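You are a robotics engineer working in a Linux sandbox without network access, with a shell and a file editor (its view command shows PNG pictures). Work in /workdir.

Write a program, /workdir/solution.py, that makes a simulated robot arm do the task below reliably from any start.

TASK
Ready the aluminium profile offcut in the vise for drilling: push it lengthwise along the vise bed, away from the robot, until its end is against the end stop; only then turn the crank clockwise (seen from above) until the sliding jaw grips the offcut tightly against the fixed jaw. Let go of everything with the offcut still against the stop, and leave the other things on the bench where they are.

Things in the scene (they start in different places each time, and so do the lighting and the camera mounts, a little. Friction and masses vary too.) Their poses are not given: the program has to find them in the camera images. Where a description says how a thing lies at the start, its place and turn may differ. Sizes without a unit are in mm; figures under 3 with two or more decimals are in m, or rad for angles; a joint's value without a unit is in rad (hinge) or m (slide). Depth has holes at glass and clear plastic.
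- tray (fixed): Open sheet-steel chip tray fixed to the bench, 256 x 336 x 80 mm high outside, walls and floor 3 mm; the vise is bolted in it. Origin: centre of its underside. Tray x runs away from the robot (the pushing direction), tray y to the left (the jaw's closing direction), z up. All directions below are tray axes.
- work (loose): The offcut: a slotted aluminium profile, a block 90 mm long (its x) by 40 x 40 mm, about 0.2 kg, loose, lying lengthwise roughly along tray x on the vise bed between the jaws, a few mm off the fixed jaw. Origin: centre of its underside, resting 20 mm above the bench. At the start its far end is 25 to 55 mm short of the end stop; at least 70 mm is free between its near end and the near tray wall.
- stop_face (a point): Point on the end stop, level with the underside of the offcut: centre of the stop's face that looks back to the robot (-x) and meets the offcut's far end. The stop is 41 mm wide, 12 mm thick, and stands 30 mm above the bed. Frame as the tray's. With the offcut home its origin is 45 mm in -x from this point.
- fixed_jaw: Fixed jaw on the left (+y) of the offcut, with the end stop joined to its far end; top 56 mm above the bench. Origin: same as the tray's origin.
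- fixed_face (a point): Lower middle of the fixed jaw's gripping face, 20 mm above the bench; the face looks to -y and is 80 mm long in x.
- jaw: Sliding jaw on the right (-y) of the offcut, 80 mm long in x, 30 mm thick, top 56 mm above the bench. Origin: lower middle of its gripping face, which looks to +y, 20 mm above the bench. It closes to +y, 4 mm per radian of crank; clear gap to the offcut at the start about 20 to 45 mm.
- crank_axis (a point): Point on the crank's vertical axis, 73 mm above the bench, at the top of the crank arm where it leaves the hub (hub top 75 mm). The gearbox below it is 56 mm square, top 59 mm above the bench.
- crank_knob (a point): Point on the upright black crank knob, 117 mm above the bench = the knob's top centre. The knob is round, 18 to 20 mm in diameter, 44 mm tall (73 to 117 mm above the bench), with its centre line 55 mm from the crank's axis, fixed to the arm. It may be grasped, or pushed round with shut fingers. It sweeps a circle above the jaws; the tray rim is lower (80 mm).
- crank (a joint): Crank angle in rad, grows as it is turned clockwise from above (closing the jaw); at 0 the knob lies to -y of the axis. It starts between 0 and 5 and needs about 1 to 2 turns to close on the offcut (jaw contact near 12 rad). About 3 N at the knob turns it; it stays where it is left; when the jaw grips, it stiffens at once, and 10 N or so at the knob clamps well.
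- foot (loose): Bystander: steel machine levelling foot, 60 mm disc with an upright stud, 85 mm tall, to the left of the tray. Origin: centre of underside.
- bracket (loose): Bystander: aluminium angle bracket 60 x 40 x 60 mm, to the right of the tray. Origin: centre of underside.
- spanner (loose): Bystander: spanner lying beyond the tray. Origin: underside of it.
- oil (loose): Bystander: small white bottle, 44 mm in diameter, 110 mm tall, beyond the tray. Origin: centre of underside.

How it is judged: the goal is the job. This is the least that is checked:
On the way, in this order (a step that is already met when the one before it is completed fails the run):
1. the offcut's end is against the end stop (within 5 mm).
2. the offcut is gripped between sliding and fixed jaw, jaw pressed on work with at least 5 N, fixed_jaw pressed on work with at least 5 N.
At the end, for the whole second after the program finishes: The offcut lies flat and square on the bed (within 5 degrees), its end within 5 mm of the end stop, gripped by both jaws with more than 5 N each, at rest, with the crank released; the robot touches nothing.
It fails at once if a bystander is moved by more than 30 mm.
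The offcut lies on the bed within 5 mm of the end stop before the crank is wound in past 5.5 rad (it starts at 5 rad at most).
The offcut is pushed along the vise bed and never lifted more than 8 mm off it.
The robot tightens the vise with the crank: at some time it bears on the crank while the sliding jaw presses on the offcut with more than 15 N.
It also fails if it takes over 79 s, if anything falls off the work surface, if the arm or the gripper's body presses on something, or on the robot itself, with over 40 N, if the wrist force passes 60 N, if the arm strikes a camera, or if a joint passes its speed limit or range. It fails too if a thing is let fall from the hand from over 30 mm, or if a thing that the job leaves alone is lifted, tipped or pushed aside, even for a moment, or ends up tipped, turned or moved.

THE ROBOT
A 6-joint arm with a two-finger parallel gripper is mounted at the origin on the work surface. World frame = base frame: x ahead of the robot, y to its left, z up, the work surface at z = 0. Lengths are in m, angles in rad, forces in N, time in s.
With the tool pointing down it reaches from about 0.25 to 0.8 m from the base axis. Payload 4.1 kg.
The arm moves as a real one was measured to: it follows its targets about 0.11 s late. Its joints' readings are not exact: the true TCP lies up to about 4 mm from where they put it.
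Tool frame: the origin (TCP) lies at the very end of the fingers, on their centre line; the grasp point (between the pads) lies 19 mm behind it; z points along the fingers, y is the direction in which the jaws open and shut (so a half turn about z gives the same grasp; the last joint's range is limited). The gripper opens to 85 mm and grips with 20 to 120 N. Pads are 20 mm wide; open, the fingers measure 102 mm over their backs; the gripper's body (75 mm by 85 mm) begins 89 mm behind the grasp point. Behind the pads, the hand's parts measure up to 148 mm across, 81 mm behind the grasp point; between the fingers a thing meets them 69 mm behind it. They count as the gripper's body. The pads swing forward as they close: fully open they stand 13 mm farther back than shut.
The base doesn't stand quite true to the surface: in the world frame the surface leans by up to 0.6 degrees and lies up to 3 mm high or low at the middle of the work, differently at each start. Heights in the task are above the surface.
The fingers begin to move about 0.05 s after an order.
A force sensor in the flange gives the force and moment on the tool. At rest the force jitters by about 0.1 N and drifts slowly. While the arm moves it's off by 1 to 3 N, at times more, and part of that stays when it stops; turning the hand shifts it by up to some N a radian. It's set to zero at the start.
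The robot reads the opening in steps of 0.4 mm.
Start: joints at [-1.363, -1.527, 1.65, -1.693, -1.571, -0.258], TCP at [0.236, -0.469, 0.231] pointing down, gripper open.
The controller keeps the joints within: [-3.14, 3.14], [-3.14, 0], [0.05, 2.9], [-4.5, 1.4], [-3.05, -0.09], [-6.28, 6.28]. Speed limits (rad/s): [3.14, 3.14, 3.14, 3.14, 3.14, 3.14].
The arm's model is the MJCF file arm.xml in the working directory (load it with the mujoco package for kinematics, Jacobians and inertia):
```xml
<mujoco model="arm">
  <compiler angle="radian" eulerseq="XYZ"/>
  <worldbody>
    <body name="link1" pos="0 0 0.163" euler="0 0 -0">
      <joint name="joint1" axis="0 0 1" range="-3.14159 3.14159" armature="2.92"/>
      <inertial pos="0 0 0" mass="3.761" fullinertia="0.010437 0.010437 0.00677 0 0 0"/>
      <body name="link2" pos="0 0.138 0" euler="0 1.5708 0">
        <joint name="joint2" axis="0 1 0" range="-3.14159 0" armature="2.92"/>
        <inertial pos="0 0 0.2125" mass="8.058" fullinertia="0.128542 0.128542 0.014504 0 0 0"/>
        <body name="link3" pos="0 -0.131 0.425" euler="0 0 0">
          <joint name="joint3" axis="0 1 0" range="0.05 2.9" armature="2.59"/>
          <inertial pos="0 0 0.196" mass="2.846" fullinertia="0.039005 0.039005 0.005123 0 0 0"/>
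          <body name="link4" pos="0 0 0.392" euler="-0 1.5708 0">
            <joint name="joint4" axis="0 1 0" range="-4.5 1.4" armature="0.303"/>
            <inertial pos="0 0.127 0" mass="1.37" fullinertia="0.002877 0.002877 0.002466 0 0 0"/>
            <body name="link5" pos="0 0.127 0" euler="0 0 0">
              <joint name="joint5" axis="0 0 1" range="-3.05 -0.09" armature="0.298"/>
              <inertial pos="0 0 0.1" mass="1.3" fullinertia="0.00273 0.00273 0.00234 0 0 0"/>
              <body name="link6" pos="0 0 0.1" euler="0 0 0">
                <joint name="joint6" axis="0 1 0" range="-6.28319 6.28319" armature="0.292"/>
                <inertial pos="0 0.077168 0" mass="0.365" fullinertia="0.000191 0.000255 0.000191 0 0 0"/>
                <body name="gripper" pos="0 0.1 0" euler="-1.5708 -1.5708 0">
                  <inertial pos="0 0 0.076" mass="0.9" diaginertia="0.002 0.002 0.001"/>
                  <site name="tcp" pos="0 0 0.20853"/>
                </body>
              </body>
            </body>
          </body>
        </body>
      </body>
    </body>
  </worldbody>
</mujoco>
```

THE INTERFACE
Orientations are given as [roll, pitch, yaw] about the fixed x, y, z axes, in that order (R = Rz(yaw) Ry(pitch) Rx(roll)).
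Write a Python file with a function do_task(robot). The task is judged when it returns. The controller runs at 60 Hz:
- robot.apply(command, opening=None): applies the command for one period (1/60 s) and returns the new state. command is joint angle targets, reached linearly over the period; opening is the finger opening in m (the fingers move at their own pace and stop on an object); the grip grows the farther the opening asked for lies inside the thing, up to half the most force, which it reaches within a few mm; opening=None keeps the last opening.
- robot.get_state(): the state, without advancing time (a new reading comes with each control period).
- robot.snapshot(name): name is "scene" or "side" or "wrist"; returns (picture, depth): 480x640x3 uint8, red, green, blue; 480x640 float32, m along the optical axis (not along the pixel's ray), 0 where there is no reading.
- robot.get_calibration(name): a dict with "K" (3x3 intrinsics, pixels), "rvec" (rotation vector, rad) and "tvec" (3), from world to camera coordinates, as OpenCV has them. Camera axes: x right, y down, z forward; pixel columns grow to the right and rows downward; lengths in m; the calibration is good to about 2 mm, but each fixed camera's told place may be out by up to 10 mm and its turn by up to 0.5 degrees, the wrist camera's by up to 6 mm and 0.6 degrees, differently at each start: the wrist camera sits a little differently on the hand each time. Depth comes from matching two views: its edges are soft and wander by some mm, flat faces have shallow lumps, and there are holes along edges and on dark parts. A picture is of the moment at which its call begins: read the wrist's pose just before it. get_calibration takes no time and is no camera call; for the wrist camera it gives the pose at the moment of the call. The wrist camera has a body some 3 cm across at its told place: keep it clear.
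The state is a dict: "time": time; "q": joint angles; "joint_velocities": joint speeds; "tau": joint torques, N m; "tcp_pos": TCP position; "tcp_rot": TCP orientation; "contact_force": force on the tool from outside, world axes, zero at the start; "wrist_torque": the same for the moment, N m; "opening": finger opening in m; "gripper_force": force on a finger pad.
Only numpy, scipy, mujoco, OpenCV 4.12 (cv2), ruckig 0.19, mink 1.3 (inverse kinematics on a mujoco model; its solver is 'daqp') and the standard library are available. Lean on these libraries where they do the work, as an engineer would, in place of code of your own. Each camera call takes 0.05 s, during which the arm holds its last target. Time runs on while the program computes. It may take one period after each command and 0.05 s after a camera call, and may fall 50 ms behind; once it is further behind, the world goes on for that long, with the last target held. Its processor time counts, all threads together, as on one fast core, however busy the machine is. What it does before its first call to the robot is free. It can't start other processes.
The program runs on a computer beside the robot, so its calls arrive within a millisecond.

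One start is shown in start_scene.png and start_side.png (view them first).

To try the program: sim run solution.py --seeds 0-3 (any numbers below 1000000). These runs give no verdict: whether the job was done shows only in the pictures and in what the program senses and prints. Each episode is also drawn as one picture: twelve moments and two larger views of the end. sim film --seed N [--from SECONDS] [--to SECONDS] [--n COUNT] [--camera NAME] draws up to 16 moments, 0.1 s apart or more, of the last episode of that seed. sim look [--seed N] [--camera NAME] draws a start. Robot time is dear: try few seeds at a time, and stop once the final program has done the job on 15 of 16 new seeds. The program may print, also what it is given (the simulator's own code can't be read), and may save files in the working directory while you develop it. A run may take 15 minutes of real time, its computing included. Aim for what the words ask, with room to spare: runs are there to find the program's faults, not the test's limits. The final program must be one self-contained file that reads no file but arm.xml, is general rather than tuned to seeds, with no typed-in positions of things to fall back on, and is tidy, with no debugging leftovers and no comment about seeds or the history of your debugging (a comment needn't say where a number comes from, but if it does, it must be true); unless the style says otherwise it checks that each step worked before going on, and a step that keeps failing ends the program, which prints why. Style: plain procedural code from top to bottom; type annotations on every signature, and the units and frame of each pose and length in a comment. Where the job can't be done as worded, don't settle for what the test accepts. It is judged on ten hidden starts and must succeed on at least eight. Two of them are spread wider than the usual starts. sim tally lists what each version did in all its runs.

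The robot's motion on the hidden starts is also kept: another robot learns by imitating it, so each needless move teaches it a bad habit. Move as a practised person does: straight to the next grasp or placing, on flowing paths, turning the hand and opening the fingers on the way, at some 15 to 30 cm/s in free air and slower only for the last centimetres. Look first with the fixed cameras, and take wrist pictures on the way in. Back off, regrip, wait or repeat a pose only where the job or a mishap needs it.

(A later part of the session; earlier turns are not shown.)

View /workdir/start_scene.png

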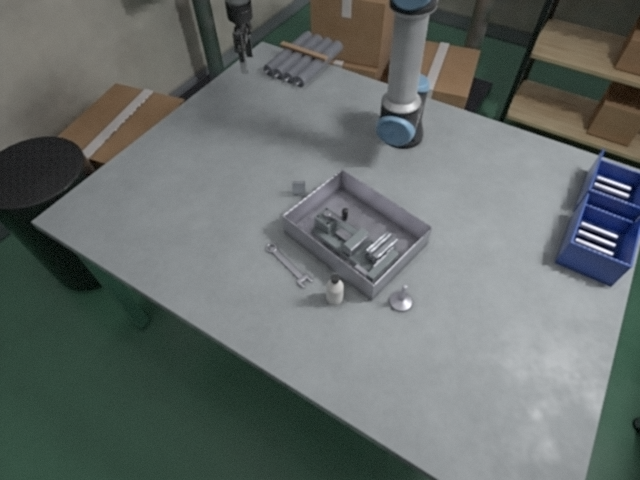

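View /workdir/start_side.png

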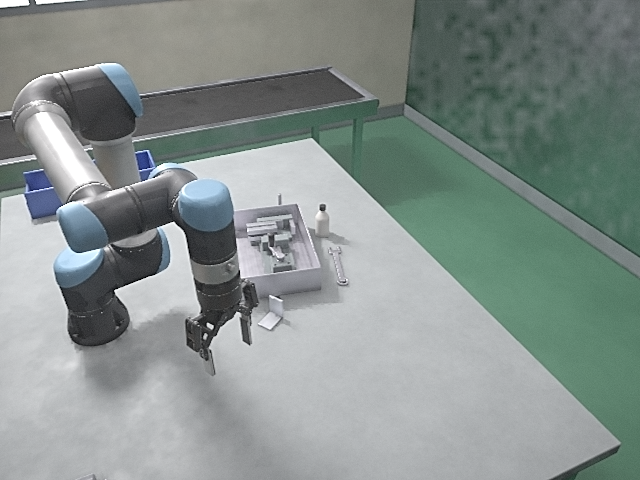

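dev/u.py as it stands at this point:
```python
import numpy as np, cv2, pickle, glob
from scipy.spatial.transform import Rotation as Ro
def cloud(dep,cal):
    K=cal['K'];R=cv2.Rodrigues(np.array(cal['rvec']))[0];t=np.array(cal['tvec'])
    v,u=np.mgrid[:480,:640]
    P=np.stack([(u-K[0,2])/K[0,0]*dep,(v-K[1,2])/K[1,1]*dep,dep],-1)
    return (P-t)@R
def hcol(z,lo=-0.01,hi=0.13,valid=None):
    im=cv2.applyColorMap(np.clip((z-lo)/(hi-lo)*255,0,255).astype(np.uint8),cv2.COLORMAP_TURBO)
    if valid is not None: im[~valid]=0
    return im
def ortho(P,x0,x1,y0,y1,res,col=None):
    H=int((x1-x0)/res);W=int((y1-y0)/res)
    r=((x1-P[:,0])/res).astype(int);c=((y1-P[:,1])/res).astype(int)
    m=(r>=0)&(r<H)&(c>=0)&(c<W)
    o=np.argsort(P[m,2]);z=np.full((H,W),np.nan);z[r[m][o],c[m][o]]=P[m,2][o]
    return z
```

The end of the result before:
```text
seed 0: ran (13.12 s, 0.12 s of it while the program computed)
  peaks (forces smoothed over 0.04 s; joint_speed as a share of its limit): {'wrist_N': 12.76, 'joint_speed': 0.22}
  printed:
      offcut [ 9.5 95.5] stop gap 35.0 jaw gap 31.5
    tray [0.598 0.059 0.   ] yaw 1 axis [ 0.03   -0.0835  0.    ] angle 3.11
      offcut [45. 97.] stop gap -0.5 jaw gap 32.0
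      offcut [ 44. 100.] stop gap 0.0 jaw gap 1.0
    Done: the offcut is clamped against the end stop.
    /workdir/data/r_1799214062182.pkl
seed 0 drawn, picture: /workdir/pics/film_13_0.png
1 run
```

View /workdir/pics/film_13_0.png

```bash
cd /workdir/dev; cat > l1.py <<'E'
from u import *
import sys
np.set_printoptions(precision=1,suppress=True,linewidth=170,formatter={'float':lambda x:'%7.1f'%x})
d=pickle.load(open(sorted(glob.glob('../data/r_*.pkl'))[int(sys.argv[1])],'rb'));step=int(sys.argv[2])
T=d['vise']['tray'];ax=d['vise']['axis'];L=d['log'];prev=None
for i,(e,s) in enumerate(L):
    p=(s['tcp_pos']-T[:3,3])@T[:3,:3];F=s['contact_force']@T[:3,:3]
    r=p[:2]-ax[:2];a=np.arctan2(-r[0],-r[1]);ru=r/np.linalg.norm(r);tu=np.array([ru[1],-ru[0]])
    v=np.linalg.norm(s['tcp_pos']-L[i-1][1]['tcp_pos'])/(s['time']-L[i-1][1]['time'])
    if i%step==0 or np.linalg.norm(F)>9 or e!=prev: print(e,'%.2f'%s['time'],p*1000,'v %.3f'%v,F,'a %.2f r %.1f Ft %.1f Fr %.1f'%(a%(2*np.pi),1000*np.linalg.norm(r),F[:2]@tu,F[:2]@ru),'%.1f'%(1000*s['opening']))
    prev=e
E
python l1.py -1 5
```

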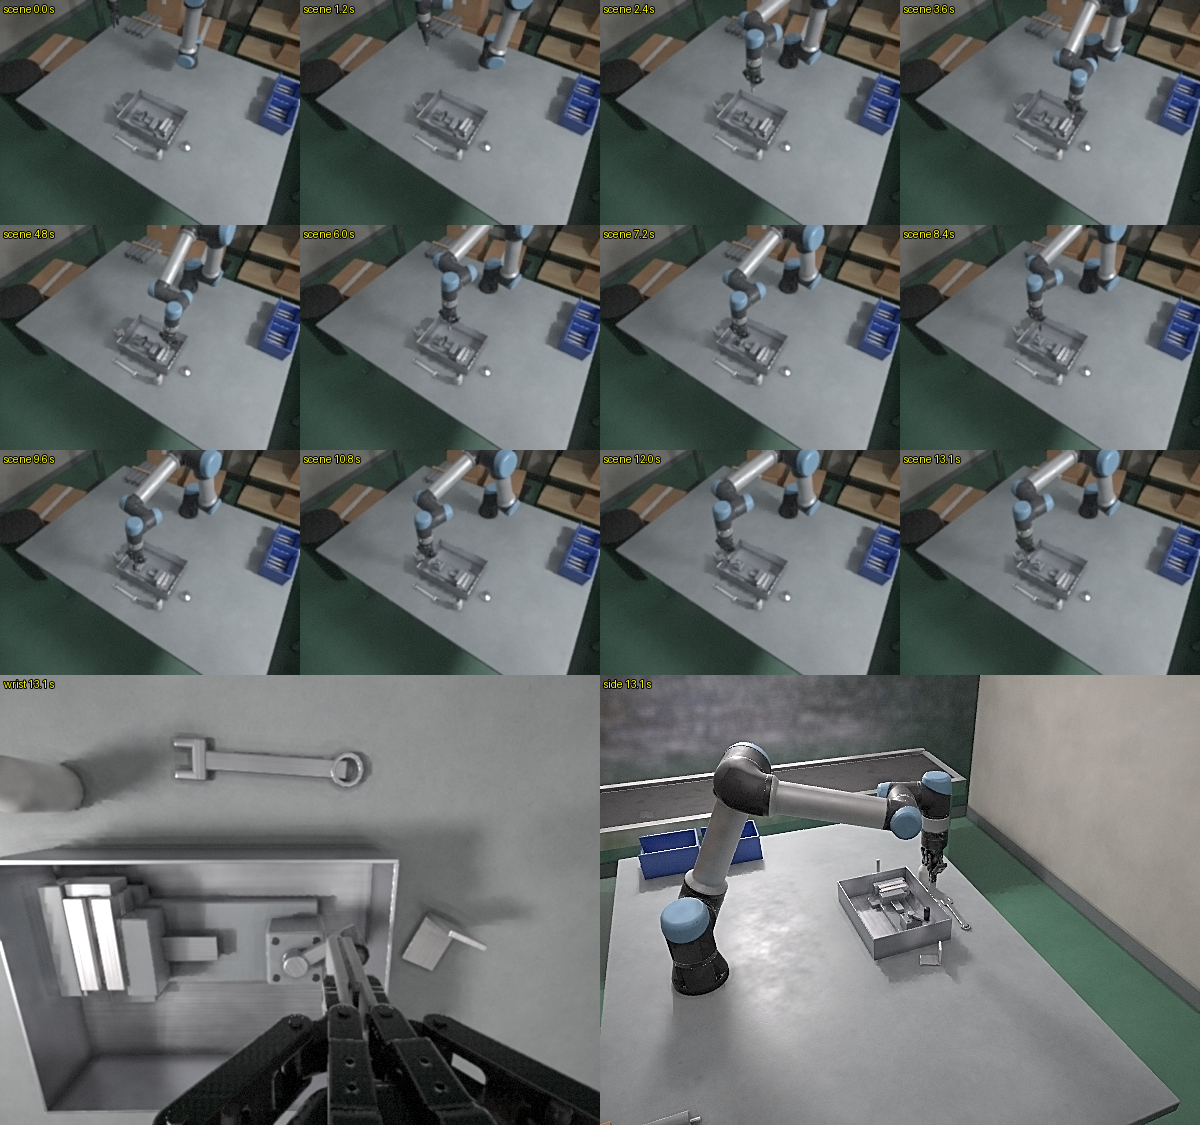

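```text
1 0.18 [ -373.7  -518.2   235.7] v -0.053 [    0.1     0.2    -0.0] a 0.75 r 593.2 Ft 0.0 Fr -0.2 85.4
1 0.27 [ -373.6  -518.1   235.7] v 0.004 [   -0.1    -0.5    -0.3] a 0.75 r 593.1 Ft -0.2 Fr 0.4 79.5
1 0.35 [ -372.7  -516.8   235.6] v 0.035 [   -0.7    -0.0     0.3] a 0.75 r 591.5 Ft 0.5 Fr 0.5 67.0
1 0.43 [ -369.2  -512.2   235.2] v 0.094 [   -1.2    -1.2     0.0] a 0.75 r 585.8 Ft 0.1 Fr 1.7 54.5
1 0.52 [ -362.5  -503.4   234.7] v 0.159 [   -0.9    -0.7    -0.8] a 0.75 r 574.8 Ft 0.2 Fr 1.2 42.0
1 0.60 [ -352.5  -490.2   233.9] v 0.225 [   -1.8    -1.2    -0.0] a 0.75 r 558.3 Ft 0.5 Fr 2.1 29.4
1 0.68 [ -339.6  -472.9   232.8] v 0.279 [   -2.5     0.2     0.1] a 0.76 r 536.8 Ft 1.9 Fr 1.6 16.9
1 0.77 [ -325.2  -453.4   231.6] v 0.295 [   -2.7    -0.2     1.4] a 0.77 r 512.8 Ft 1.8 Fr 2.0 4.4
1 0.85 [ -310.5  -433.4   230.3] v 0.298 [   -0.8    -1.1     0.1] a 0.77 r 488.2 Ft -0.2 Fr 1.3 0.0
1 0.93 [ -295.8  -413.2   229.0] v 0.302 [   -1.7    -0.4    -1.5] a 0.78 r 463.5 Ft 1.0 Fr 1.4 0.0
1 1.02 [ -281.2  -393.0   227.6] v 0.299 [   -0.8     0.1    -0.3] a 0.79 r 438.9 Ft 0.6 Fr 0.5 0.0
1 1.10 [ -266.7  -372.6   226.2] v 0.299 [   -1.8     0.0    -0.5] a 0.80 r 414.3 Ft 1.3 Fr 1.3 0.0
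1 1.18 [ -252.3  -352.2   224.7] v 0.301 [   -1.8    -0.4    -0.1] a 0.81 r 389.8 Ft 1.0 Fr 1.6 0.0
1 1.27 [ -238.0  -331.8   223.2] v 0.300 [   -2.9     0.2    -0.3] a 0.82 r 365.3 Ft 2.1 Fr 2.0 0.0
1 1.35 [ -223.7  -311.3   221.8] v 0.300 [   -3.2     0.5    -1.6] a 0.84 r 341.0 Ft 2.5 Fr 2.0 0.0
1 1.43 [ -209.7  -290.7   220.2] v 0.301 [   -2.7    -1.2    -0.4] a 0.86 r 316.8 Ft 0.9 Fr 2.9 0.0
1 1.52 [ -195.7  -270.0   218.5] v 0.299 [   -2.9     0.5    -0.3] a 0.88 r 292.8 Ft 2.2 Fr 1.9 0.0
1 1.60 [ -181.8  -249.3   216.9] v 0.300 [   -3.4     0.6    -0.1] a 0.91 r 269.0 Ft 2.6 Fr 2.3 0.0
1 1.68 [ -168.1  -228.4   215.3] v 0.301 [   -4.2    -0.7    -0.4] a 0.94 r 245.5 Ft 1.9 Fr 3.8 0.0
1 1.77 [ -154.6  -207.5   213.5] v 0.300 [   -4.3     0.5    -1.0] a 0.98 r 222.4 Ft 2.8 Fr 3.3 0.0
1 1.85 [ -141.3  -186.4   211.7] v 0.299 [   -3.3    -1.2    -0.7] a 1.03 r 199.8 Ft 0.7 Fr 3.5 0.0
1 1.93 [ -128.2  -165.2   209.8] v 0.301 [   -3.5    -0.9     0.5] a 1.09 r 178.0 Ft 0.8 Fr 3.5 0.0
1 2.02 [ -115.4  -143.8   207.8] v 0.299 [   -4.6    -1.3     0.1] a 1.18 r 157.4 Ft 0.5 Fr 4.8 0.0
1 2.10 [ -102.9  -122.2   205.7] v 0.300 [   -5.0    -1.5     0.6] a 1.29 r 138.4 Ft -0.0 Fr 5.3 0.0
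1 2.18 [  -90.8  -100.4   203.5] v 0.301 [   -5.8    -1.3    -0.3] a 1.43 r 122.0 Ft -0.5 Fr 5.9 0.0
1 2.27 [  -79.4   -78.3   201.1] v 0.300 [   -5.2    -1.2     0.6] a 1.62 r 109.5 Ft -1.5 Fr 5.1 0.0
1 2.35 [  -68.8   -55.8   198.3] v 0.299 [   -4.7    -2.0    -0.5] a 1.84 r 102.6 Ft -3.2 Fr 3.9 0.0
1 2.43 [  -60.0   -33.5   195.3] v 0.282 [   -4.3    -1.1    -0.8] a 2.08 r 102.9 Ft -3.0 Fr 3.2 0.0
2 2.55 [  -53.1    -7.3   191.0] v 0.215 [   -4.5     0.6    -0.7] a 2.31 r 112.8 Ft -2.6 Fr 3.7 0.0
2 2.57 [  -52.8    -4.9   190.5] v 0.145 [   -4.5    -0.4    -0.1] a 2.33 r 114.1 Ft -3.4 Fr 3.0 0.0
2 2.65 [  -51.8     6.4   188.4] v 0.162 [   -4.4    -3.0     0.1] a 2.40 r 121.6 Ft -5.3 Fr 0.7 0.0
2 2.73 [  -52.7    23.1   184.0] v 0.236 [   -4.2    -2.2    -0.5] a 2.48 r 134.9 Ft -4.6 Fr 0.9 0.0
2 2.82 [  -55.1    43.3   175.5] v 0.280 [   -4.6    -1.4     1.1] a 2.55 r 152.7 Ft -4.6 Fr 1.4 0.0
2 2.90 [  -58.3    62.8   161.7] v 0.292 [   -4.5    -1.8     1.3] a 2.60 r 170.8 Ft -4.8 Fr 0.8 0.0
2 2.98 [  -61.2    78.0   142.7] v 0.296 [   -5.4    -1.7     1.1] a 2.63 r 185.4 Ft -5.5 Fr 1.2 0.0
2 3.07 [  -63.3    87.8   120.4] v 0.292 [   -5.3    -0.5     0.4] a 2.64 r 195.1 Ft -4.9 Fr 2.2 0.0
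2 3.15 [  -64.7    92.9    98.1] v 0.256 [   -4.9    -0.9    -1.2] a 2.65 r 200.2 Ft -4.8 Fr 1.5 0.0
2 3.23 [  -65.4    94.8    79.8] v 0.198 [   -4.7    -2.0    -1.5] a 2.65 r 202.2 Ft -5.1 Fr 0.4 0.0
3 3.30 [  -65.6    95.3    68.8] v 0.146 [   -5.2    -1.9    -1.3] a 2.65 r 202.8 Ft -5.5 Fr 0.8 0.0
3 3.32 [  -65.6    95.4    66.6] v 0.136 [   -4.8    -2.6    -0.6] a 2.65 r 202.8 Ft -5.5 Fr -0.1 0.0
3 3.40 [  -65.6    95.5    57.0] v 0.106 [   -5.8    -1.9     0.3] a 2.65 r 202.9 Ft -6.0 Fr 1.0 0.0
3 3.48 [  -65.2    95.5    48.6] v 0.099 [   -5.5    -1.1    -0.0] a 2.65 r 202.7 Ft -5.4 Fr 1.6 0.0
3 3.57 [  -63.5    95.5    40.7] v 0.095 [   -5.9    -2.5    -0.3] a 2.66 r 202.0 Ft -6.4 Fr 0.5 0.0
4 3.65 [  -59.2    95.5    35.3] v 0.076 [   -5.8    -1.6    -1.1] a 2.68 r 200.0 Ft -5.9 Fr 1.2 0.0
4 3.73 [  -53.9    95.5    33.4] v 0.063 [   -5.3    -1.6    -0.7] a 2.70 r 197.7 Ft -5.5 Fr 0.8 0.0
4 3.82 [  -48.7    95.5    33.1] v 0.061 [   -4.5    -1.8    -0.1] a 2.73 r 195.5 Ft -4.9 Fr 0.2 0.0
4 3.90 [  -43.7    95.5    33.0] v 0.061 [   -5.8    -2.2    -0.4] a 2.75 r 193.6 Ft -6.1 Fr 0.2 0.0
4 3.98 [  -38.6    95.5    33.0] v 0.061 [   -6.2    -1.6     0.6] a 2.78 r 191.7 Ft -6.4 Fr 0.8 0.0
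4 4.07 [  -33.6    95.5    33.0] v 0.060 [   -5.9    -1.6     0.8] a 2.80 r 190.0 Ft -6.1 Fr 0.5 0.0
4 4.15 [  -28.6    95.5    33.0] v 0.061 [   -6.0    -1.6     0.2] a 2.83 r 188.3 Ft -6.2 Fr 0.4 0.0
4 4.23 [  -23.5    95.5    33.0] v 0.060 [   -5.7    -2.4     0.5] a 2.85 r 186.8 Ft -6.1 Fr -0.7 0.0
4 4.32 [  -18.6    95.5    33.0] v 0.057 [   -5.7    -1.4     0.0] a 2.88 r 185.5 Ft -5.9 Fr 0.1 0.0
5 4.37 [  -16.2    95.5    33.1] v 0.042 [   -6.0    -1.7    -0.2] a 2.89 r 184.9 Ft -6.2 Fr -0.2 0.0
5 4.40 [  -15.1    95.5    33.0] v 0.031 [   -6.1    -1.6     0.2] a 2.90 r 184.6 Ft -6.3 Fr -0.1 0.0
5 4.48 [  -13.4    95.5    33.0] v 0.016 [   -5.9    -1.5     0.4] a 2.90 r 184.2 Ft -6.1 Fr -0.0 0.0
5 4.57 [  -12.2    95.5    33.0] v 0.013 [   -5.7    -1.8     0.3] a 2.91 r 183.9 Ft -5.9 Fr -0.4 0.0
5 4.65 [  -11.2    95.5    33.0] v 0.012 [   -5.9    -1.7     0.1] a 2.92 r 183.7 Ft -6.1 Fr -0.3 0.0
5 4.68 [  -10.8    95.5    33.0] v 0.011 [   -9.7    -1.8     2.8] a 2.92 r 183.6 Ft -9.8 Fr 0.4 0.0
5 4.70 [  -10.7    95.5    33.0] v 0.004 [  -14.1    -1.6     7.2] a 2.92 r 183.6 Ft -14.2 Fr 1.5 0.0
5 4.72 [  -10.7    95.5    33.0] v 0.003 [  -16.2    -2.0     8.9] a 2.92 r 183.6 Ft -16.2 Fr 1.7 0.0
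6 4.73 [  -10.7    95.5    33.0] v 0.001 [  -18.0    -2.3    10.2] a 2.92 r 183.6 Ft -18.0 Fr 1.8 0.0
6 4.75 [  -10.7    95.5    33.0] v 0.001 [  -16.2    -2.4     8.8] a 2.92 r 183.6 Ft -16.4 Fr 1.2 0.0
6 4.77 [  -10.7    95.5    33.0] v 0.003 [  -13.3    -2.1     5.7] a 2.92 r 183.6 Ft -13.4 Fr 0.9 0.0
6 4.78 [  -10.7    95.5    33.0] v 0.002 [  -11.1    -1.9     3.7] a 2.92 r 183.6 Ft -11.3 Fr 0.6 0.0
6 4.80 [  -10.8    95.6    33.0] v 0.003 [   -8.9    -1.6     2.1] a 2.92 r 183.6 Ft -9.1 Fr 0.4 0.0
6 4.82 [  -10.8    95.6    33.0] v 0.003 [   -6.8    -1.6     0.4] a 2.92 r 183.6 Ft -7.0 Fr 0.0 0.0
6 4.90 [  -12.3    95.5    33.6] v 0.039 [   -4.7    -1.7    -1.0] a 2.91 r 183.9 Ft -5.0 Fr -0.6 0.0
6 4.98 [  -16.0    95.3    37.7] v 0.091 [   -4.4    -1.9    -1.1] a 2.89 r 184.6 Ft -4.7 Fr -0.8 0.0
6 5.07 [  -20.2    94.8    47.5] v 0.154 [   -5.2    -2.2    -2.4] a 2.87 r 185.2 Ft -5.6 Fr -0.7 0.0
6 5.15 [  -23.3    93.4    63.3] v 0.220 [   -7.3    -1.9    -2.2] a 2.85 r 184.8 Ft -7.5 Fr 0.3 0.0
6 5.23 [  -24.9    90.4    84.3] v 0.275 [   -5.0    -2.1    -1.1] a 2.84 r 182.4 Ft -5.4 Fr -0.5 0.0
6 5.32 [  -24.7    85.0   107.6] v 0.293 [   -5.2    -1.2    -1.6] a 2.83 r 177.1 Ft -5.3 Fr 0.5 0.0
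6 5.40 [  -23.0    75.8   130.0] v 0.287 [   -6.2    -0.0    -0.7] a 2.82 r 167.9 Ft -5.9 Fr 1.9 0.0
6 5.48 [  -20.4    62.0   146.5] v 0.241 [   -5.4    -1.9     1.6] a 2.81 r 154.0 Ft -5.7 Fr 0.0 0.0
7 5.55 [  -18.6    50.2   152.6] v 0.202 [   -4.8    -3.2     2.2] a 2.79 r 142.2 Ft -5.6 Fr -1.4 0.0
7 5.62 [  -17.7    42.1   154.6] v 0.128 [   -5.9    -0.1     0.4] a 2.78 r 134.4 Ft -5.5 Fr 2.0 0.0
7 5.70 [  -15.9    28.6   155.5] v 0.182 [   -5.2    -1.2     0.2] a 2.75 r 121.1 Ft -5.3 Fr 0.8 0.0
7 5.78 [  -13.5    12.6   155.8] v 0.200 [   -4.8    -2.4     0.7] a 2.72 r 105.5 Ft -5.4 Fr -0.3 0.0
7 5.87 [  -11.1    -4.0   155.0] v 0.201 [   -4.9    -2.3     0.7] a 2.66 r 89.5 Ft -5.4 Fr 0.2 0.0
7 5.95 [   -8.7   -20.1   151.5] v 0.198 [   -4.1    -2.1     1.6] a 2.59 r 74.3 Ft -4.6 Fr 0.3 0.0
7 6.03 [   -6.9   -32.2   142.3] v 0.177 [   -4.5    -3.0     0.8] a 2.52 r 63.2 Ft -5.5 Fr 0.2 0.0
8 6.12 [   -6.5   -37.0   130.4] v 0.139 [   -5.3    -2.2    -0.4] a 2.48 r 59.1 Ft -5.5 Fr 1.5 0.0
8 6.20 [   -6.4   -38.1   120.7] v 0.106 [   -5.0    -2.0     0.3] a 2.47 r 58.2 Ft -5.2 Fr 1.6 0.0
8 6.28 [   -6.2   -38.2   112.1] v 0.102 [   -6.2    -1.8     0.0] a 2.47 r 58.0 Ft -5.9 Fr 2.5 0.0
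8 6.37 [   -5.4   -37.7   103.8] v 0.098 [   -5.7    -2.3    -0.0] a 2.48 r 57.9 Ft -5.9 Fr 1.7 0.0
8 6.45 [   -2.9   -36.0    96.6] v 0.089 [   -5.7    -1.6    -0.8] a 2.54 r 57.8 Ft -5.6 Fr 1.9 0.0
9 6.48 [   -1.3   -34.9    94.7] v 0.079 [   -5.9    -2.1    -0.7] a 2.57 r 57.8 Ft -6.1 Fr 1.5 0.0
9 6.53 [    1.2   -33.3    93.0] v 0.067 [   -5.9    -2.3    -0.4] a 2.62 r 57.9 Ft -6.2 Fr 0.9 0.0
9 6.62 [    5.7   -30.9    92.2] v 0.061 [   -5.6    -1.3    -0.1] a 2.71 r 57.9 Ft -5.6 Fr 1.2 0.0
10 6.70 [   10.2   -29.1    92.0] v 0.052 [   -7.1    -3.9     1.3] a 2.79 r 57.9 Ft -8.0 Fr -1.3 0.0
10 6.72 [   11.1   -28.9    92.0] v 0.055 [   -8.3    -4.4     1.0] a 2.81 r 57.8 Ft -9.3 Fr -1.5 0.0
10 6.73 [   12.0   -28.6    92.0] v 0.057 [   -8.2    -4.6     0.7] a 2.82 r 57.8 Ft -9.3 Fr -1.8 0.0
10 6.75 [   12.9   -28.4    92.0] v 0.058 [   -8.2    -4.5     0.7] a 2.84 r 57.7 Ft -9.2 Fr -1.9 0.0
10 6.77 [   13.9   -28.1    92.0] v 0.059 [   -8.6    -5.1    -0.1] a 2.86 r 57.7 Ft -9.7 Fr -2.5 0.0
10 6.78 [   14.9   -27.9    91.9] v 0.062 [   -9.2    -4.7     0.2] a 2.88 r 57.7 Ft -10.1 Fr -2.1 0.0
10 6.80 [   16.0   -27.6    91.9] v 0.065 [   -9.3    -4.5     0.1] a 2.90 r 57.6 Ft -10.1 Fr -2.1 0.0
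10 6.82 [   17.1   -27.4    91.9] v 0.070 [   -8.9    -4.8    -0.3] a 2.92 r 57.6 Ft -9.8 Fr -2.6 0.0
10 6.83 [   18.4   -27.1    91.9] v 0.077 [   -9.2    -4.9     0.0] a 2.94 r 57.6 Ft -10.0 Fr -2.9 0.0
10 6.85 [   19.8   -26.9    91.9] v 0.085 [   -8.8    -4.9     0.4] a 2.96 r 57.5 Ft -9.5 Fr -3.2 0.0
10 6.87 [   21.3   -26.7    91.9] v 0.094 [  -10.0    -4.9     0.5] a 2.99 r 57.5 Ft -10.6 Fr -3.3 0.0
10 6.88 [   23.0   -26.5    91.9] v 0.105 [   -9.5    -5.2     0.7] a 3.02 r 57.4 Ft -10.0 Fr -4.0 0.0
10 6.90 [   24.9   -26.4    91.9] v 0.113 [  -10.8    -5.6     1.5] a 3.05 r 57.3 Ft -11.2 Fr -4.6 0.0
10 6.92 [   27.0   -26.3    91.9] v 0.122 [  -11.2    -4.5     0.4] a 3.09 r 57.2 Ft -11.4 Fr -3.9 0.0
10 6.93 [   29.2   -26.4    91.9] v 0.131 [  -10.7    -5.3     0.5] a 3.13 r 57.2 Ft -10.8 Fr -5.2 0.0
10 6.95 [   31.4   -26.5    91.9] v 0.137 [  -11.3    -6.2     0.6] a 3.17 r 57.0 Ft -11.2 Fr -6.5 0.0
10 6.97 [   33.8   -26.7    91.9] v 0.143 [  -10.5    -4.5     0.0] a 3.21 r 57.0 Ft -10.1 Fr -5.2 0.0
10 6.98 [   36.3   -26.9    91.9] v 0.147 [  -10.6    -3.7     0.2] a 3.25 r 57.0 Ft -10.1 Fr -4.9 0.0
10 7.00 [   38.7   -27.2    91.9] v 0.150 [  -10.6    -3.4     0.2] a 3.30 r 57.0 Ft -10.0 Fr -5.0 0.0
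10 7.02 [   41.2   -27.7    91.9] v 0.152 [  -10.6    -3.6     0.3] a 3.34 r 56.9 Ft -9.7 Fr -5.6 0.0
10 7.03 [   43.7   -28.3    91.9] v 0.154 [   -9.9    -4.1     0.2] a 3.39 r 56.9 Ft -8.6 Fr -6.4 0.0
10 7.05 [   46.2   -28.9    91.9] v 0.154 [  -10.6    -3.3     0.8] a 3.43 r 56.9 Ft -9.2 Fr -6.2 0.0
10 7.07 [   48.7   -29.7    91.9] v 0.154 [  -10.9    -2.8     0.5] a 3.48 r 56.9 Ft -9.4 Fr -6.2 0.0
10 7.08 [   51.1   -30.6    91.9] v 0.156 [  -10.2    -2.3     0.3] a 3.52 r 56.9 Ft -8.6 Fr -5.9 0.0
10 7.10 [   53.5   -31.6    91.8] v 0.156 [   -9.1     0.1     0.8] a 3.57 r 57.0 Ft -8.3 Fr -3.7 0.0
10 7.12 [   55.9   -32.6    91.8] v 0.156 [  -10.0    -0.2     0.6] a 3.61 r 57.1 Ft -8.8 Fr -4.7 0.0
10 7.13 [   58.2   -33.8    91.8] v 0.157 [   -9.5    -0.4     0.2] a 3.66 r 57.1 Ft -8.0 Fr -5.1 -0.0
10 7.20 [   66.9   -39.6    91.8] v 0.157 [   -8.5     1.0     0.0] a 3.84 r 57.3 Ft -7.2 Fr -4.7 -0.0
10 7.28 [   75.9   -49.1    91.8] v 0.158 [   -7.2     1.2    -0.2] a 4.07 r 57.3 Ft -5.3 Fr -5.1 -0.0
10 7.37 [   82.4   -60.5    91.8] v 0.157 [   -7.6     2.0     0.4] a 4.30 r 57.2 Ft -4.9 Fr -6.1 -0.0
10 7.45 [   86.1   -73.0    91.8] v 0.157 [   -8.1     2.8     0.3] a 4.53 r 57.1 Ft -4.2 Fr -7.4 -0.0
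10 7.48 [   86.8   -78.2    91.7] v 0.158 [   -8.5     3.2     0.5] a 4.62 r 57.0 Ft -3.9 Fr -8.2 -0.0
10 7.50 [   86.9   -80.8    91.7] v 0.156 [   -9.0     3.2     1.0] a 4.67 r 57.0 Ft -3.7 Fr -8.8 -0.0
10 7.52 [   86.9   -83.4    91.7] v 0.156 [   -8.9     3.3     0.5] a 4.71 r 56.9 Ft -3.3 Fr -8.9 -0.0
10 7.53 [   86.8   -86.0    91.7] v 0.157 [   -9.1     4.1     0.5] a 4.76 r 56.9 Ft -3.7 Fr -9.3 -0.0
10 7.55 [   86.6   -88.6    91.6] v 0.156 [   -9.3     4.4     0.7] a 4.80 r 56.8 Ft -3.5 Fr -9.7 -0.0
10 7.57 [   86.2   -91.2    91.6] v 0.155 [  -10.0     4.6     0.4] a 4.85 r 56.7 Ft -3.3 Fr -10.5 -0.0
10 7.58 [   85.7   -93.7    91.6] v 0.157 [   -9.9     5.0     0.3] a 4.89 r 56.7 Ft -3.1 Fr -10.6 -0.0
10 7.60 [   85.1   -96.2    91.5] v 0.154 [  -11.1     5.8     0.4] a 4.94 r 56.5 Ft -3.2 Fr -12.1 -0.0
10 7.62 [   84.3   -98.7    91.5] v 0.154 [  -11.8     6.6     0.4] a 4.99 r 56.4 Ft -3.2 Fr -13.1 -0.0
10 7.63 [   83.5  -101.1    91.4] v 0.155 [  -11.7     7.0     0.3] a 5.03 r 56.3 Ft -3.0 Fr -13.3 -0.0
10 7.65 [   82.6  -103.5    91.4] v 0.154 [  -11.2     6.6     0.2] a 5.08 r 56.3 Ft -2.2 Fr -12.9 -0.0
10 7.67 [   81.6  -105.9    91.4] v 0.155 [  -10.8     7.7    -0.7] a 5.12 r 56.2 Ft -2.7 Fr -12.9 -0.0
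10 7.68 [   80.5  -108.2    91.4] v 0.156 [  -11.1     7.7     0.3] a 5.17 r 56.2 Ft -2.0 Fr -13.4 -0.0
10 7.70 [   79.2  -110.5    91.4] v 0.154 [  -10.1     8.5    -0.5] a 5.21 r 56.2 Ft -2.6 Fr -12.9 -0.0
10 7.72 [   77.9  -112.7    91.4] v 0.154 [   -9.0     8.8    -0.4] a 5.26 r 56.1 Ft -2.8 Fr -12.3 -0.0
10 7.78 [   72.1  -121.6    91.7] v 0.159 [   -3.3     4.3    -0.9] a 5.45 r 56.7 Ft -1.0 Fr -5.3 -0.0
10 7.87 [   62.3  -130.4    91.9] v 0.160 [   -1.7     0.3     0.2] a 5.68 r 56.9 Ft 1.2 Fr -1.2 -0.0
10 7.95 [   50.8  -136.7    92.1] v 0.157 [   -2.0     1.1     0.3] a 5.91 r 57.1 Ft 1.4 Fr -1.8 -0.0
10 8.03 [   38.1  -139.9    92.1] v 0.158 [   -0.6     1.4    -0.6] a 6.14 r 57.0 Ft 0.4 Fr -1.5 0.0
10 8.12 [   25.1  -140.0    92.2] v 0.156 [    0.8     3.8    -0.1] a 0.09 r 56.7 Ft -0.4 Fr -3.9 0.0
10 8.20 [   12.3  -137.6    92.3] v 0.157 [   -0.4    -0.7     0.1] a 0.32 r 56.9 Ft 0.2 Fr 0.8 0.0
10 8.28 [    0.3  -132.2    92.3] v 0.158 [   -1.2    -3.8    -0.4] a 0.55 r 57.1 Ft -0.9 Fr 3.8 -0.0
10 8.37 [  -10.1  -124.3    92.3] v 0.157 [   -3.1    -5.9    -0.5] a 0.78 r 57.2 Ft -1.9 Fr 6.4 -0.0
10 8.45 [  -18.3  -114.0    92.3] v 0.157 [   -3.2    -4.8     0.3] a 1.01 r 57.1 Ft -2.3 Fr 5.3 -0.0
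10 8.53 [  -23.9  -102.2    92.3] v 0.158 [   -2.4    -4.4    -0.7] a 1.24 r 57.0 Ft -3.4 Fr 3.8 -0.0
10 8.62 [  -26.5   -89.4    92.4] v 0.156 [   -1.7    -7.4    -0.9] a 1.47 r 56.8 Ft -7.2 Fr 2.4 -0.0
10 8.70 [  -26.1   -76.5    92.5] v 0.155 [   -0.4    -8.3    -0.1] a 1.69 r 56.5 Ft -8.3 Fr -0.7 -0.0
10 8.78 [  -23.1   -63.8    92.3] v 0.158 [   -3.2    -7.1     0.2] a 1.93 r 56.6 Ft -7.8 Fr 0.5 -0.0
10 8.85 [  -18.6   -54.4    92.2] v 0.157 [   -6.2    -6.6    -0.7] a 2.11 r 56.7 Ft -8.9 Fr 1.9 -0.0
10 8.87 [  -17.2   -52.2    92.2] v 0.157 [   -6.3    -6.9    -1.0] a 2.16 r 56.7 Ft -9.3 Fr 1.5 -0.0
10 8.88 [  -15.7   -50.0    92.2] v 0.158 [   -6.3    -6.7    -0.6] a 2.20 r 56.7 Ft -9.1 Fr 1.2 -0.0
10 8.90 [  -14.2   -47.9    92.2] v 0.157 [   -6.3    -7.7    -0.5] a 2.25 r 56.7 Ft -9.9 Fr 0.1 -0.0
10 8.92 [  -12.5   -45.9    92.2] v 0.157 [   -6.9    -6.9     0.6] a 2.29 r 56.7 Ft -9.7 Fr 0.7 -0.0
10 8.93 [  -10.7   -44.0    92.2] v 0.158 [   -9.3    -5.1     0.2] a 2.34 r 56.7 Ft -10.2 Fr 3.1 -0.0
10 8.95 [   -8.9   -42.1    92.1] v 0.159 [   -9.3    -5.4    -0.3] a 2.39 r 56.8 Ft -10.5 Fr 2.5 -0.0
10 8.97 [   -7.0   -40.3    92.1] v 0.158 [   -8.5    -5.5     0.7] a 2.43 r 56.9 Ft -10.0 Fr 1.4 -0.0
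10 8.98 [   -4.9   -38.6    92.1] v 0.159 [   -8.6    -4.7     0.7] a 2.48 r 56.9 Ft -9.7 Fr 1.6 -0.0
10 9.00 [   -2.9   -37.0    92.1] v 0.157 [   -8.6    -5.0     0.5] a 2.53 r 57.0 Ft -9.9 Fr 0.9 -0.0
10 9.02 [   -0.7   -35.5    92.0] v 0.157 [   -8.7    -4.3     0.0] a 2.57 r 57.0 Ft -9.7 Fr 1.1 -0.0
10 9.03 [    1.6   -34.1    92.0] v 0.158 [   -8.4    -4.9     1.2] a 2.62 r 57.0 Ft -9.7 Fr -0.1 -0.0
10 9.05 [    3.8   -32.9    92.0] v 0.157 [   -9.4    -4.7    -0.1] a 2.66 r 57.0 Ft -10.5 Fr 0.2 -0.0
10 9.07 [    6.2   -31.7    92.0] v 0.158 [   -9.2    -4.7     0.2] a 2.71 r 57.0 Ft -10.3 Fr -0.4 -0.0
10 9.08 [    8.6   -30.7    92.0] v 0.158 [   -9.8    -4.7     0.4] a 2.76 r 57.0 Ft -10.8 Fr -0.7 -0.0
10 9.10 [   11.1   -29.7    92.0] v 0.157 [   -9.3    -4.2    -0.3] a 2.80 r 57.0 Ft -10.1 Fr -0.9 -0.0
10 9.12 [   13.6   -29.0    92.0] v 0.157 [   -9.3    -4.9     0.5] a 2.85 r 57.0 Ft -10.3 Fr -2.0 -0.0
10 9.13 [   16.1   -28.3    92.0] v 0.158 [   -8.7    -4.9     0.5] a 2.90 r 56.9 Ft -9.7 Fr -2.6 0.0
10 9.15 [   18.7   -27.7    92.0] v 0.157 [   -8.7    -4.7     0.4] a 2.94 r 56.9 Ft -9.4 Fr -2.9 0.0
10 9.17 [   21.3   -27.3    92.0] v 0.157 [   -9.1    -5.2    -0.2] a 2.99 r 56.9 Ft -9.8 Fr -3.7 0.0
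10 9.18 [   23.8   -27.0    92.0] v 0.157 [   -9.7    -5.9     0.4] a 3.03 r 56.8 Ft -10.3 Fr -4.8 0.0
10 9.20 [   26.4   -26.8    92.0] v 0.156 [   -9.8    -5.8    -0.2] a 3.08 r 56.8 Ft -10.1 Fr -5.1 0.0
10 9.22 [   29.1   -26.7    91.9] v 0.156 [  -10.9    -6.3    -0.4] a 3.12 r 56.8 Ft -11.0 Fr -6.1 0.0
10 9.23 [   31.7   -26.8    91.9] v 0.157 [  -10.8    -5.9    -0.2] a 3.17 r 56.7 Ft -10.6 Fr -6.2 0.0
10 9.25 [   34.3   -27.0    91.9] v 0.156 [  -10.7    -6.4     0.5] a 3.22 r 56.7 Ft -10.2 Fr -7.2 0.0
10 9.27 [   36.9   -27.2    91.9] v 0.156 [   -9.8    -4.3     0.4] a 3.26 r 56.7 Ft -9.2 Fr -5.5 0.0
10 9.28 [   39.5   -27.5    91.9] v 0.157 [  -10.0    -3.7     0.1] a 3.31 r 56.8 Ft -9.2 Fr -5.4 0.0
10 9.30 [   42.0   -28.0    91.9] v 0.157 [  -10.6    -3.6    -0.4] a 3.35 r 56.8 Ft -9.6 Fr -5.7 0.0
10 9.32 [   44.6   -28.6    91.8] v 0.157 [  -10.3    -2.9    -0.1] a 3.40 r 56.8 Ft -9.2 Fr -5.5 0.0
10 9.33 [   47.1   -29.3    91.8] v 0.157 [   -9.9    -2.8    -0.4] a 3.45 r 56.8 Ft -8.6 Fr -5.6 0.0
10 9.35 [   49.6   -30.1    91.8] v 0.156 [   -9.9    -2.8    -0.3] a 3.49 r 56.9 Ft -8.3 Fr -6.0 0.0
10 9.37 [   52.0   -31.0    91.8] v 0.156 [  -10.3    -2.1    -0.2] a 3.54 r 56.9 Ft -8.6 Fr -5.9 0.0
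10 9.38 [   54.4   -32.0    91.8] v 0.158 [   -9.2    -1.1    -0.0] a 3.58 r 57.0 Ft -7.9 Fr -4.9 0.0
10 9.40 [   56.8   -33.1    91.8] v 0.156 [  -10.4    -1.2     0.7] a 3.63 r 57.1 Ft -8.7 Fr -5.9 0.0
10 9.45 [   63.5   -37.1    91.8] v 0.156 [   -8.3     0.5     0.5] a 3.77 r 57.2 Ft -7.0 Fr -4.5 -0.0
10 9.53 [   73.3   -45.9    91.8] v 0.158 [   -6.6     1.1    -0.3] a 4.00 r 57.3 Ft -5.2 Fr -4.3 -0.0
10 9.62 [   80.6   -56.7    91.8] v 0.156 [   -6.7     1.4     0.5] a 4.23 r 57.3 Ft -4.4 Fr -5.2 -0.0
10 9.70 [   85.3   -68.9    91.8] v 0.157 [   -7.5     2.1     0.1] a 4.45 r 57.2 Ft -4.0 Fr -6.7 -0.0
10 9.77 [   86.9   -79.3    91.7] v 0.155 [   -9.4     3.1     0.9] a 4.64 r 57.0 Ft -3.7 Fr -9.1 -0.0
10 9.78 [   86.9   -81.8    91.7] v 0.153 [   -9.2     2.7     0.5] a 4.68 r 57.0 Ft -3.0 Fr -9.1 -0.0
10 9.80 [   86.9   -84.3    91.7] v 0.149 [   -9.1     3.2     0.9] a 4.73 r 56.9 Ft -3.1 Fr -9.1 -0.0
10 9.82 [   86.8   -86.7    91.7] v 0.144 [   -9.1     3.2     0.3] a 4.77 r 56.9 Ft -2.7 Fr -9.3 -0.0
10 9.83 [   86.6   -89.0    91.6] v 0.138 [   -9.7     3.4     0.8] a 4.81 r 56.9 Ft -2.5 Fr -10.0 -0.0
10 9.85 [   86.4   -91.1    91.6] v 0.129 [  -10.2     3.4     1.2] a 4.85 r 56.9 Ft -2.0 Fr -10.5 -0.0
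10 9.87 [   86.1   -93.1    91.6] v 0.119 [  -11.0     3.5     0.1] a 4.88 r 56.9 Ft -1.6 Fr -11.4 -0.0
10 9.88 [   85.7   -94.9    91.6] v 0.109 [  -11.2     3.3     0.3] a 4.91 r 56.9 Ft -1.0 Fr -11.6 -0.0
10 9.90 [   85.4   -96.5    91.5] v 0.098 [  -11.5     4.4     0.4] a 4.94 r 56.9 Ft -1.7 Fr -12.2 -0.0
10 9.92 [   85.1   -97.8    91.5] v 0.085 [  -11.2     4.5     0.4] a 4.97 r 56.9 Ft -1.6 Fr -12.0 -0.0
10 9.93 [   84.8   -99.0    91.5] v 0.075 [  -11.5     4.6    -0.0] a 4.99 r 56.9 Ft -1.3 Fr -12.3 -0.0
11 9.95 [   84.5  -100.1    91.5] v 0.063 [  -10.7     4.4    -0.1] a 5.01 r 57.0 Ft -1.1 Fr -11.5 -0.0
11 9.97 [   84.3  -100.9    91.5] v 0.054 [  -11.3     4.3    -0.7] a 5.02 r 57.0 Ft -0.6 Fr -12.1 -0.0
11 9.98 [   84.1  -101.7    91.5] v 0.046 [  -10.8     4.7    -0.5] a 5.04 r 57.0 Ft -1.0 Fr -11.7 -0.0
11 10.00 [   83.9  -102.3    91.5] v 0.039 [  -10.4     4.9    -0.5] a 5.05 r 57.1 Ft -1.2 Fr -11.5 -0.0
11 10.02 [   83.7  -102.8    91.6] v 0.034 [   -9.9     4.4    -0.7] a 5.06 r 57.1 Ft -0.8 Fr -10.8 -0.0
11 10.03 [   83.6  -103.3    91.6] v 0.030 [  -10.0     5.6    -1.2] a 5.07 r 57.1 Ft -1.8 Fr -11.3 -0.0
11 10.05 [   83.4  -103.7    91.6] v 0.026 [  -10.3     5.6    -0.6] a 5.07 r 57.1 Ft -1.6 Fr -11.7 -0.0
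11 10.07 [   83.3  -104.1    91.6] v 0.024 [   -9.4     5.1    -0.3] a 5.08 r 57.1 Ft -1.4 Fr -10.6 -0.0
11 10.10 [   83.1  -104.9    91.6] v 0.024 [   -8.4     4.6    -0.5] a 5.10 r 57.2 Ft -1.1 Fr -9.5 -0.0
11 10.12 [   83.0  -105.2    91.6] v 0.022 [   -8.0     4.8    -0.7] a 5.10 r 57.3 Ft -1.4 Fr -9.2 -0.0
11 10.13 [   82.8  -105.5    91.6] v 0.021 [   -7.9     4.8    -0.7] a 5.11 r 57.3 Ft -1.4 Fr -9.1 -0.0
11 10.15 [   82.7  -105.8    91.6] v 0.020 [   -8.2     5.2    -0.5] a 5.11 r 57.3 Ft -1.5 Fr -9.6 -0.0
11 10.17 [   82.6  -106.2    91.6] v 0.020 [   -8.6     5.3    -0.5] a 5.12 r 57.2 Ft -1.4 Fr -10.0 -0.0
11 10.18 [   82.4  -106.5    91.6] v 0.020 [   -8.4     5.0    -0.6] a 5.12 r 57.2 Ft -1.2 Fr -9.7 -0.0
11 10.20 [   82.3  -106.8    91.6] v 0.020 [   -8.6     4.8    -0.5] a 5.13 r 57.2 Ft -0.9 Fr -9.8 -0.0
11 10.22 [   82.2  -107.1    91.6] v 0.020 [   -9.0     4.8    -0.5] a 5.14 r 57.2 Ft -0.7 Fr -10.2 -0.0
11 10.23 [   82.0  -107.3    91.6] v 0.019 [   -8.7     5.0    -0.3] a 5.14 r 57.2 Ft -0.9 Fr -10.0 -0.0
11 10.25 [   81.9  -107.6    91.6] v 0.020 [   -9.1     5.0    -0.1] a 5.15 r 57.2 Ft -0.7 Fr -10.4 -0.0
11 10.27 [   81.7  -107.9    91.6] v 0.020 [   -8.8     4.9    -0.5] a 5.15 r 57.2 Ft -0.7 Fr -10.0 -0.0
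11 10.28 [   81.6  -108.2    91.6] v 0.019 [   -8.4     4.9    -0.3] a 5.16 r 57.2 Ft -0.8 Fr -9.7 -0.0
11 10.37 [   81.1  -110.0    91.8] v 0.021 [   -5.6     2.3    -0.5] a 5.19 r 57.6 Ft 0.5 Fr -6.0 -0.0
11 10.45 [   80.4  -111.5    91.9] v 0.020 [   -5.3     3.2    -0.7] a 5.22 r 57.6 Ft -0.2 Fr -6.2 -0.0
11 10.53 [   79.5  -112.9    91.9] v 0.020 [   -5.0     2.7    -0.3] a 5.25 r 57.6 Ft 0.2 Fr -5.7 -0.0
11 10.62 [   78.7  -114.4    91.9] v 0.020 [   -4.8     2.5     0.0] a 5.28 r 57.6 Ft 0.5 Fr -5.4 -0.0
11 10.70 [   77.8  -115.8    91.9] v 0.020 [   -4.2     2.6     0.2] a 5.31 r 57.6 Ft 0.2 Fr -4.9 -0.0
11 10.78 [   76.8  -117.0    91.9] v 0.016 [   -4.3     4.6     0.0] a 5.33 r 57.6 Ft -1.2 Fr -6.2 -0.0
11 10.87 [   76.0  -117.9    91.9] v 0.015 [   -2.0     7.9    -0.6] a 5.35 r 57.4 Ft -5.2 Fr -6.3 -0.0
11 10.90 [   75.7  -118.2    91.9] v 0.015 [   -0.5     9.2    -0.9] a 5.36 r 57.4 Ft -7.0 Fr -6.0 -0.0
11 10.92 [   75.5  -118.4    91.9] v 0.014 [   -0.0     9.7    -1.3] a 5.37 r 57.3 Ft -7.7 Fr -5.9 -0.0
11 10.93 [   75.3  -118.5    91.9] v 0.014 [    0.3    10.0    -1.8] a 5.37 r 57.3 Ft -8.1 Fr -5.9 -0.0
11 10.95 [   75.2  -118.7    91.9] v 0.015 [    0.9    10.8    -1.7] a 5.37 r 57.3 Ft -9.0 Fr -5.9 -0.0
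12 10.97 [   75.0  -118.8    91.9] v 0.012 [    0.7    11.0    -1.9] a 5.38 r 57.2 Ft -9.1 Fr -6.3 -0.0
12 10.98 [   75.0  -118.7    91.9] v 0.008 [    1.0     9.8    -1.8] a 5.38 r 57.1 Ft -8.3 Fr -5.3 -0.0
12 11.03 [   75.2  -118.3    92.0] v 0.010 [   -1.7     5.0    -1.1] a 5.37 r 57.0 Ft -2.9 Fr -4.4 -0.0
12 11.12 [   75.9  -117.3    92.3] v 0.020 [   -3.5     0.1    -4.9] a 5.35 r 57.0 Ft 2.0 Fr -2.9 -0.0
12 11.20 [   77.6  -115.6    95.7] v 0.076 [   -5.8    -1.4    -1.7] a 5.31 r 57.4 Ft 4.4 Fr -4.1 -0.0
12 11.28 [   79.8  -113.1   104.6] v 0.140 [   -5.5    -1.8    -1.3] a 5.25 r 57.9 Ft 4.3 Fr -3.8 0.0
12 11.37 [   81.7  -111.2   118.5] v 0.184 [   -5.4    -2.2    -0.4] a 5.20 r 58.6 Ft 4.5 Fr -3.7 0.0
12 11.45 [   82.9  -110.1   133.5] v 0.172 [   -5.1    -2.1    -0.7] a 5.18 r 59.2 Ft 4.2 Fr -3.6 0.0
12 11.53 [   83.4  -109.7   145.4] v 0.120 [   -5.3    -2.0     0.8] a 5.17 r 59.4 Ft 4.1 Fr -3.9 0.0
12 11.62 [   83.5  -109.6   152.3] v 0.057 [   -5.6    -1.9     0.7] a 5.17 r 59.5 Ft 4.2 Fr -4.2 0.0
12 11.75 [   83.3  -109.5   154.9] v 0.004 [   -4.8    -2.2    -0.2] a 5.17 r 59.3 Ft 4.1 Fr -3.4 0.0
```

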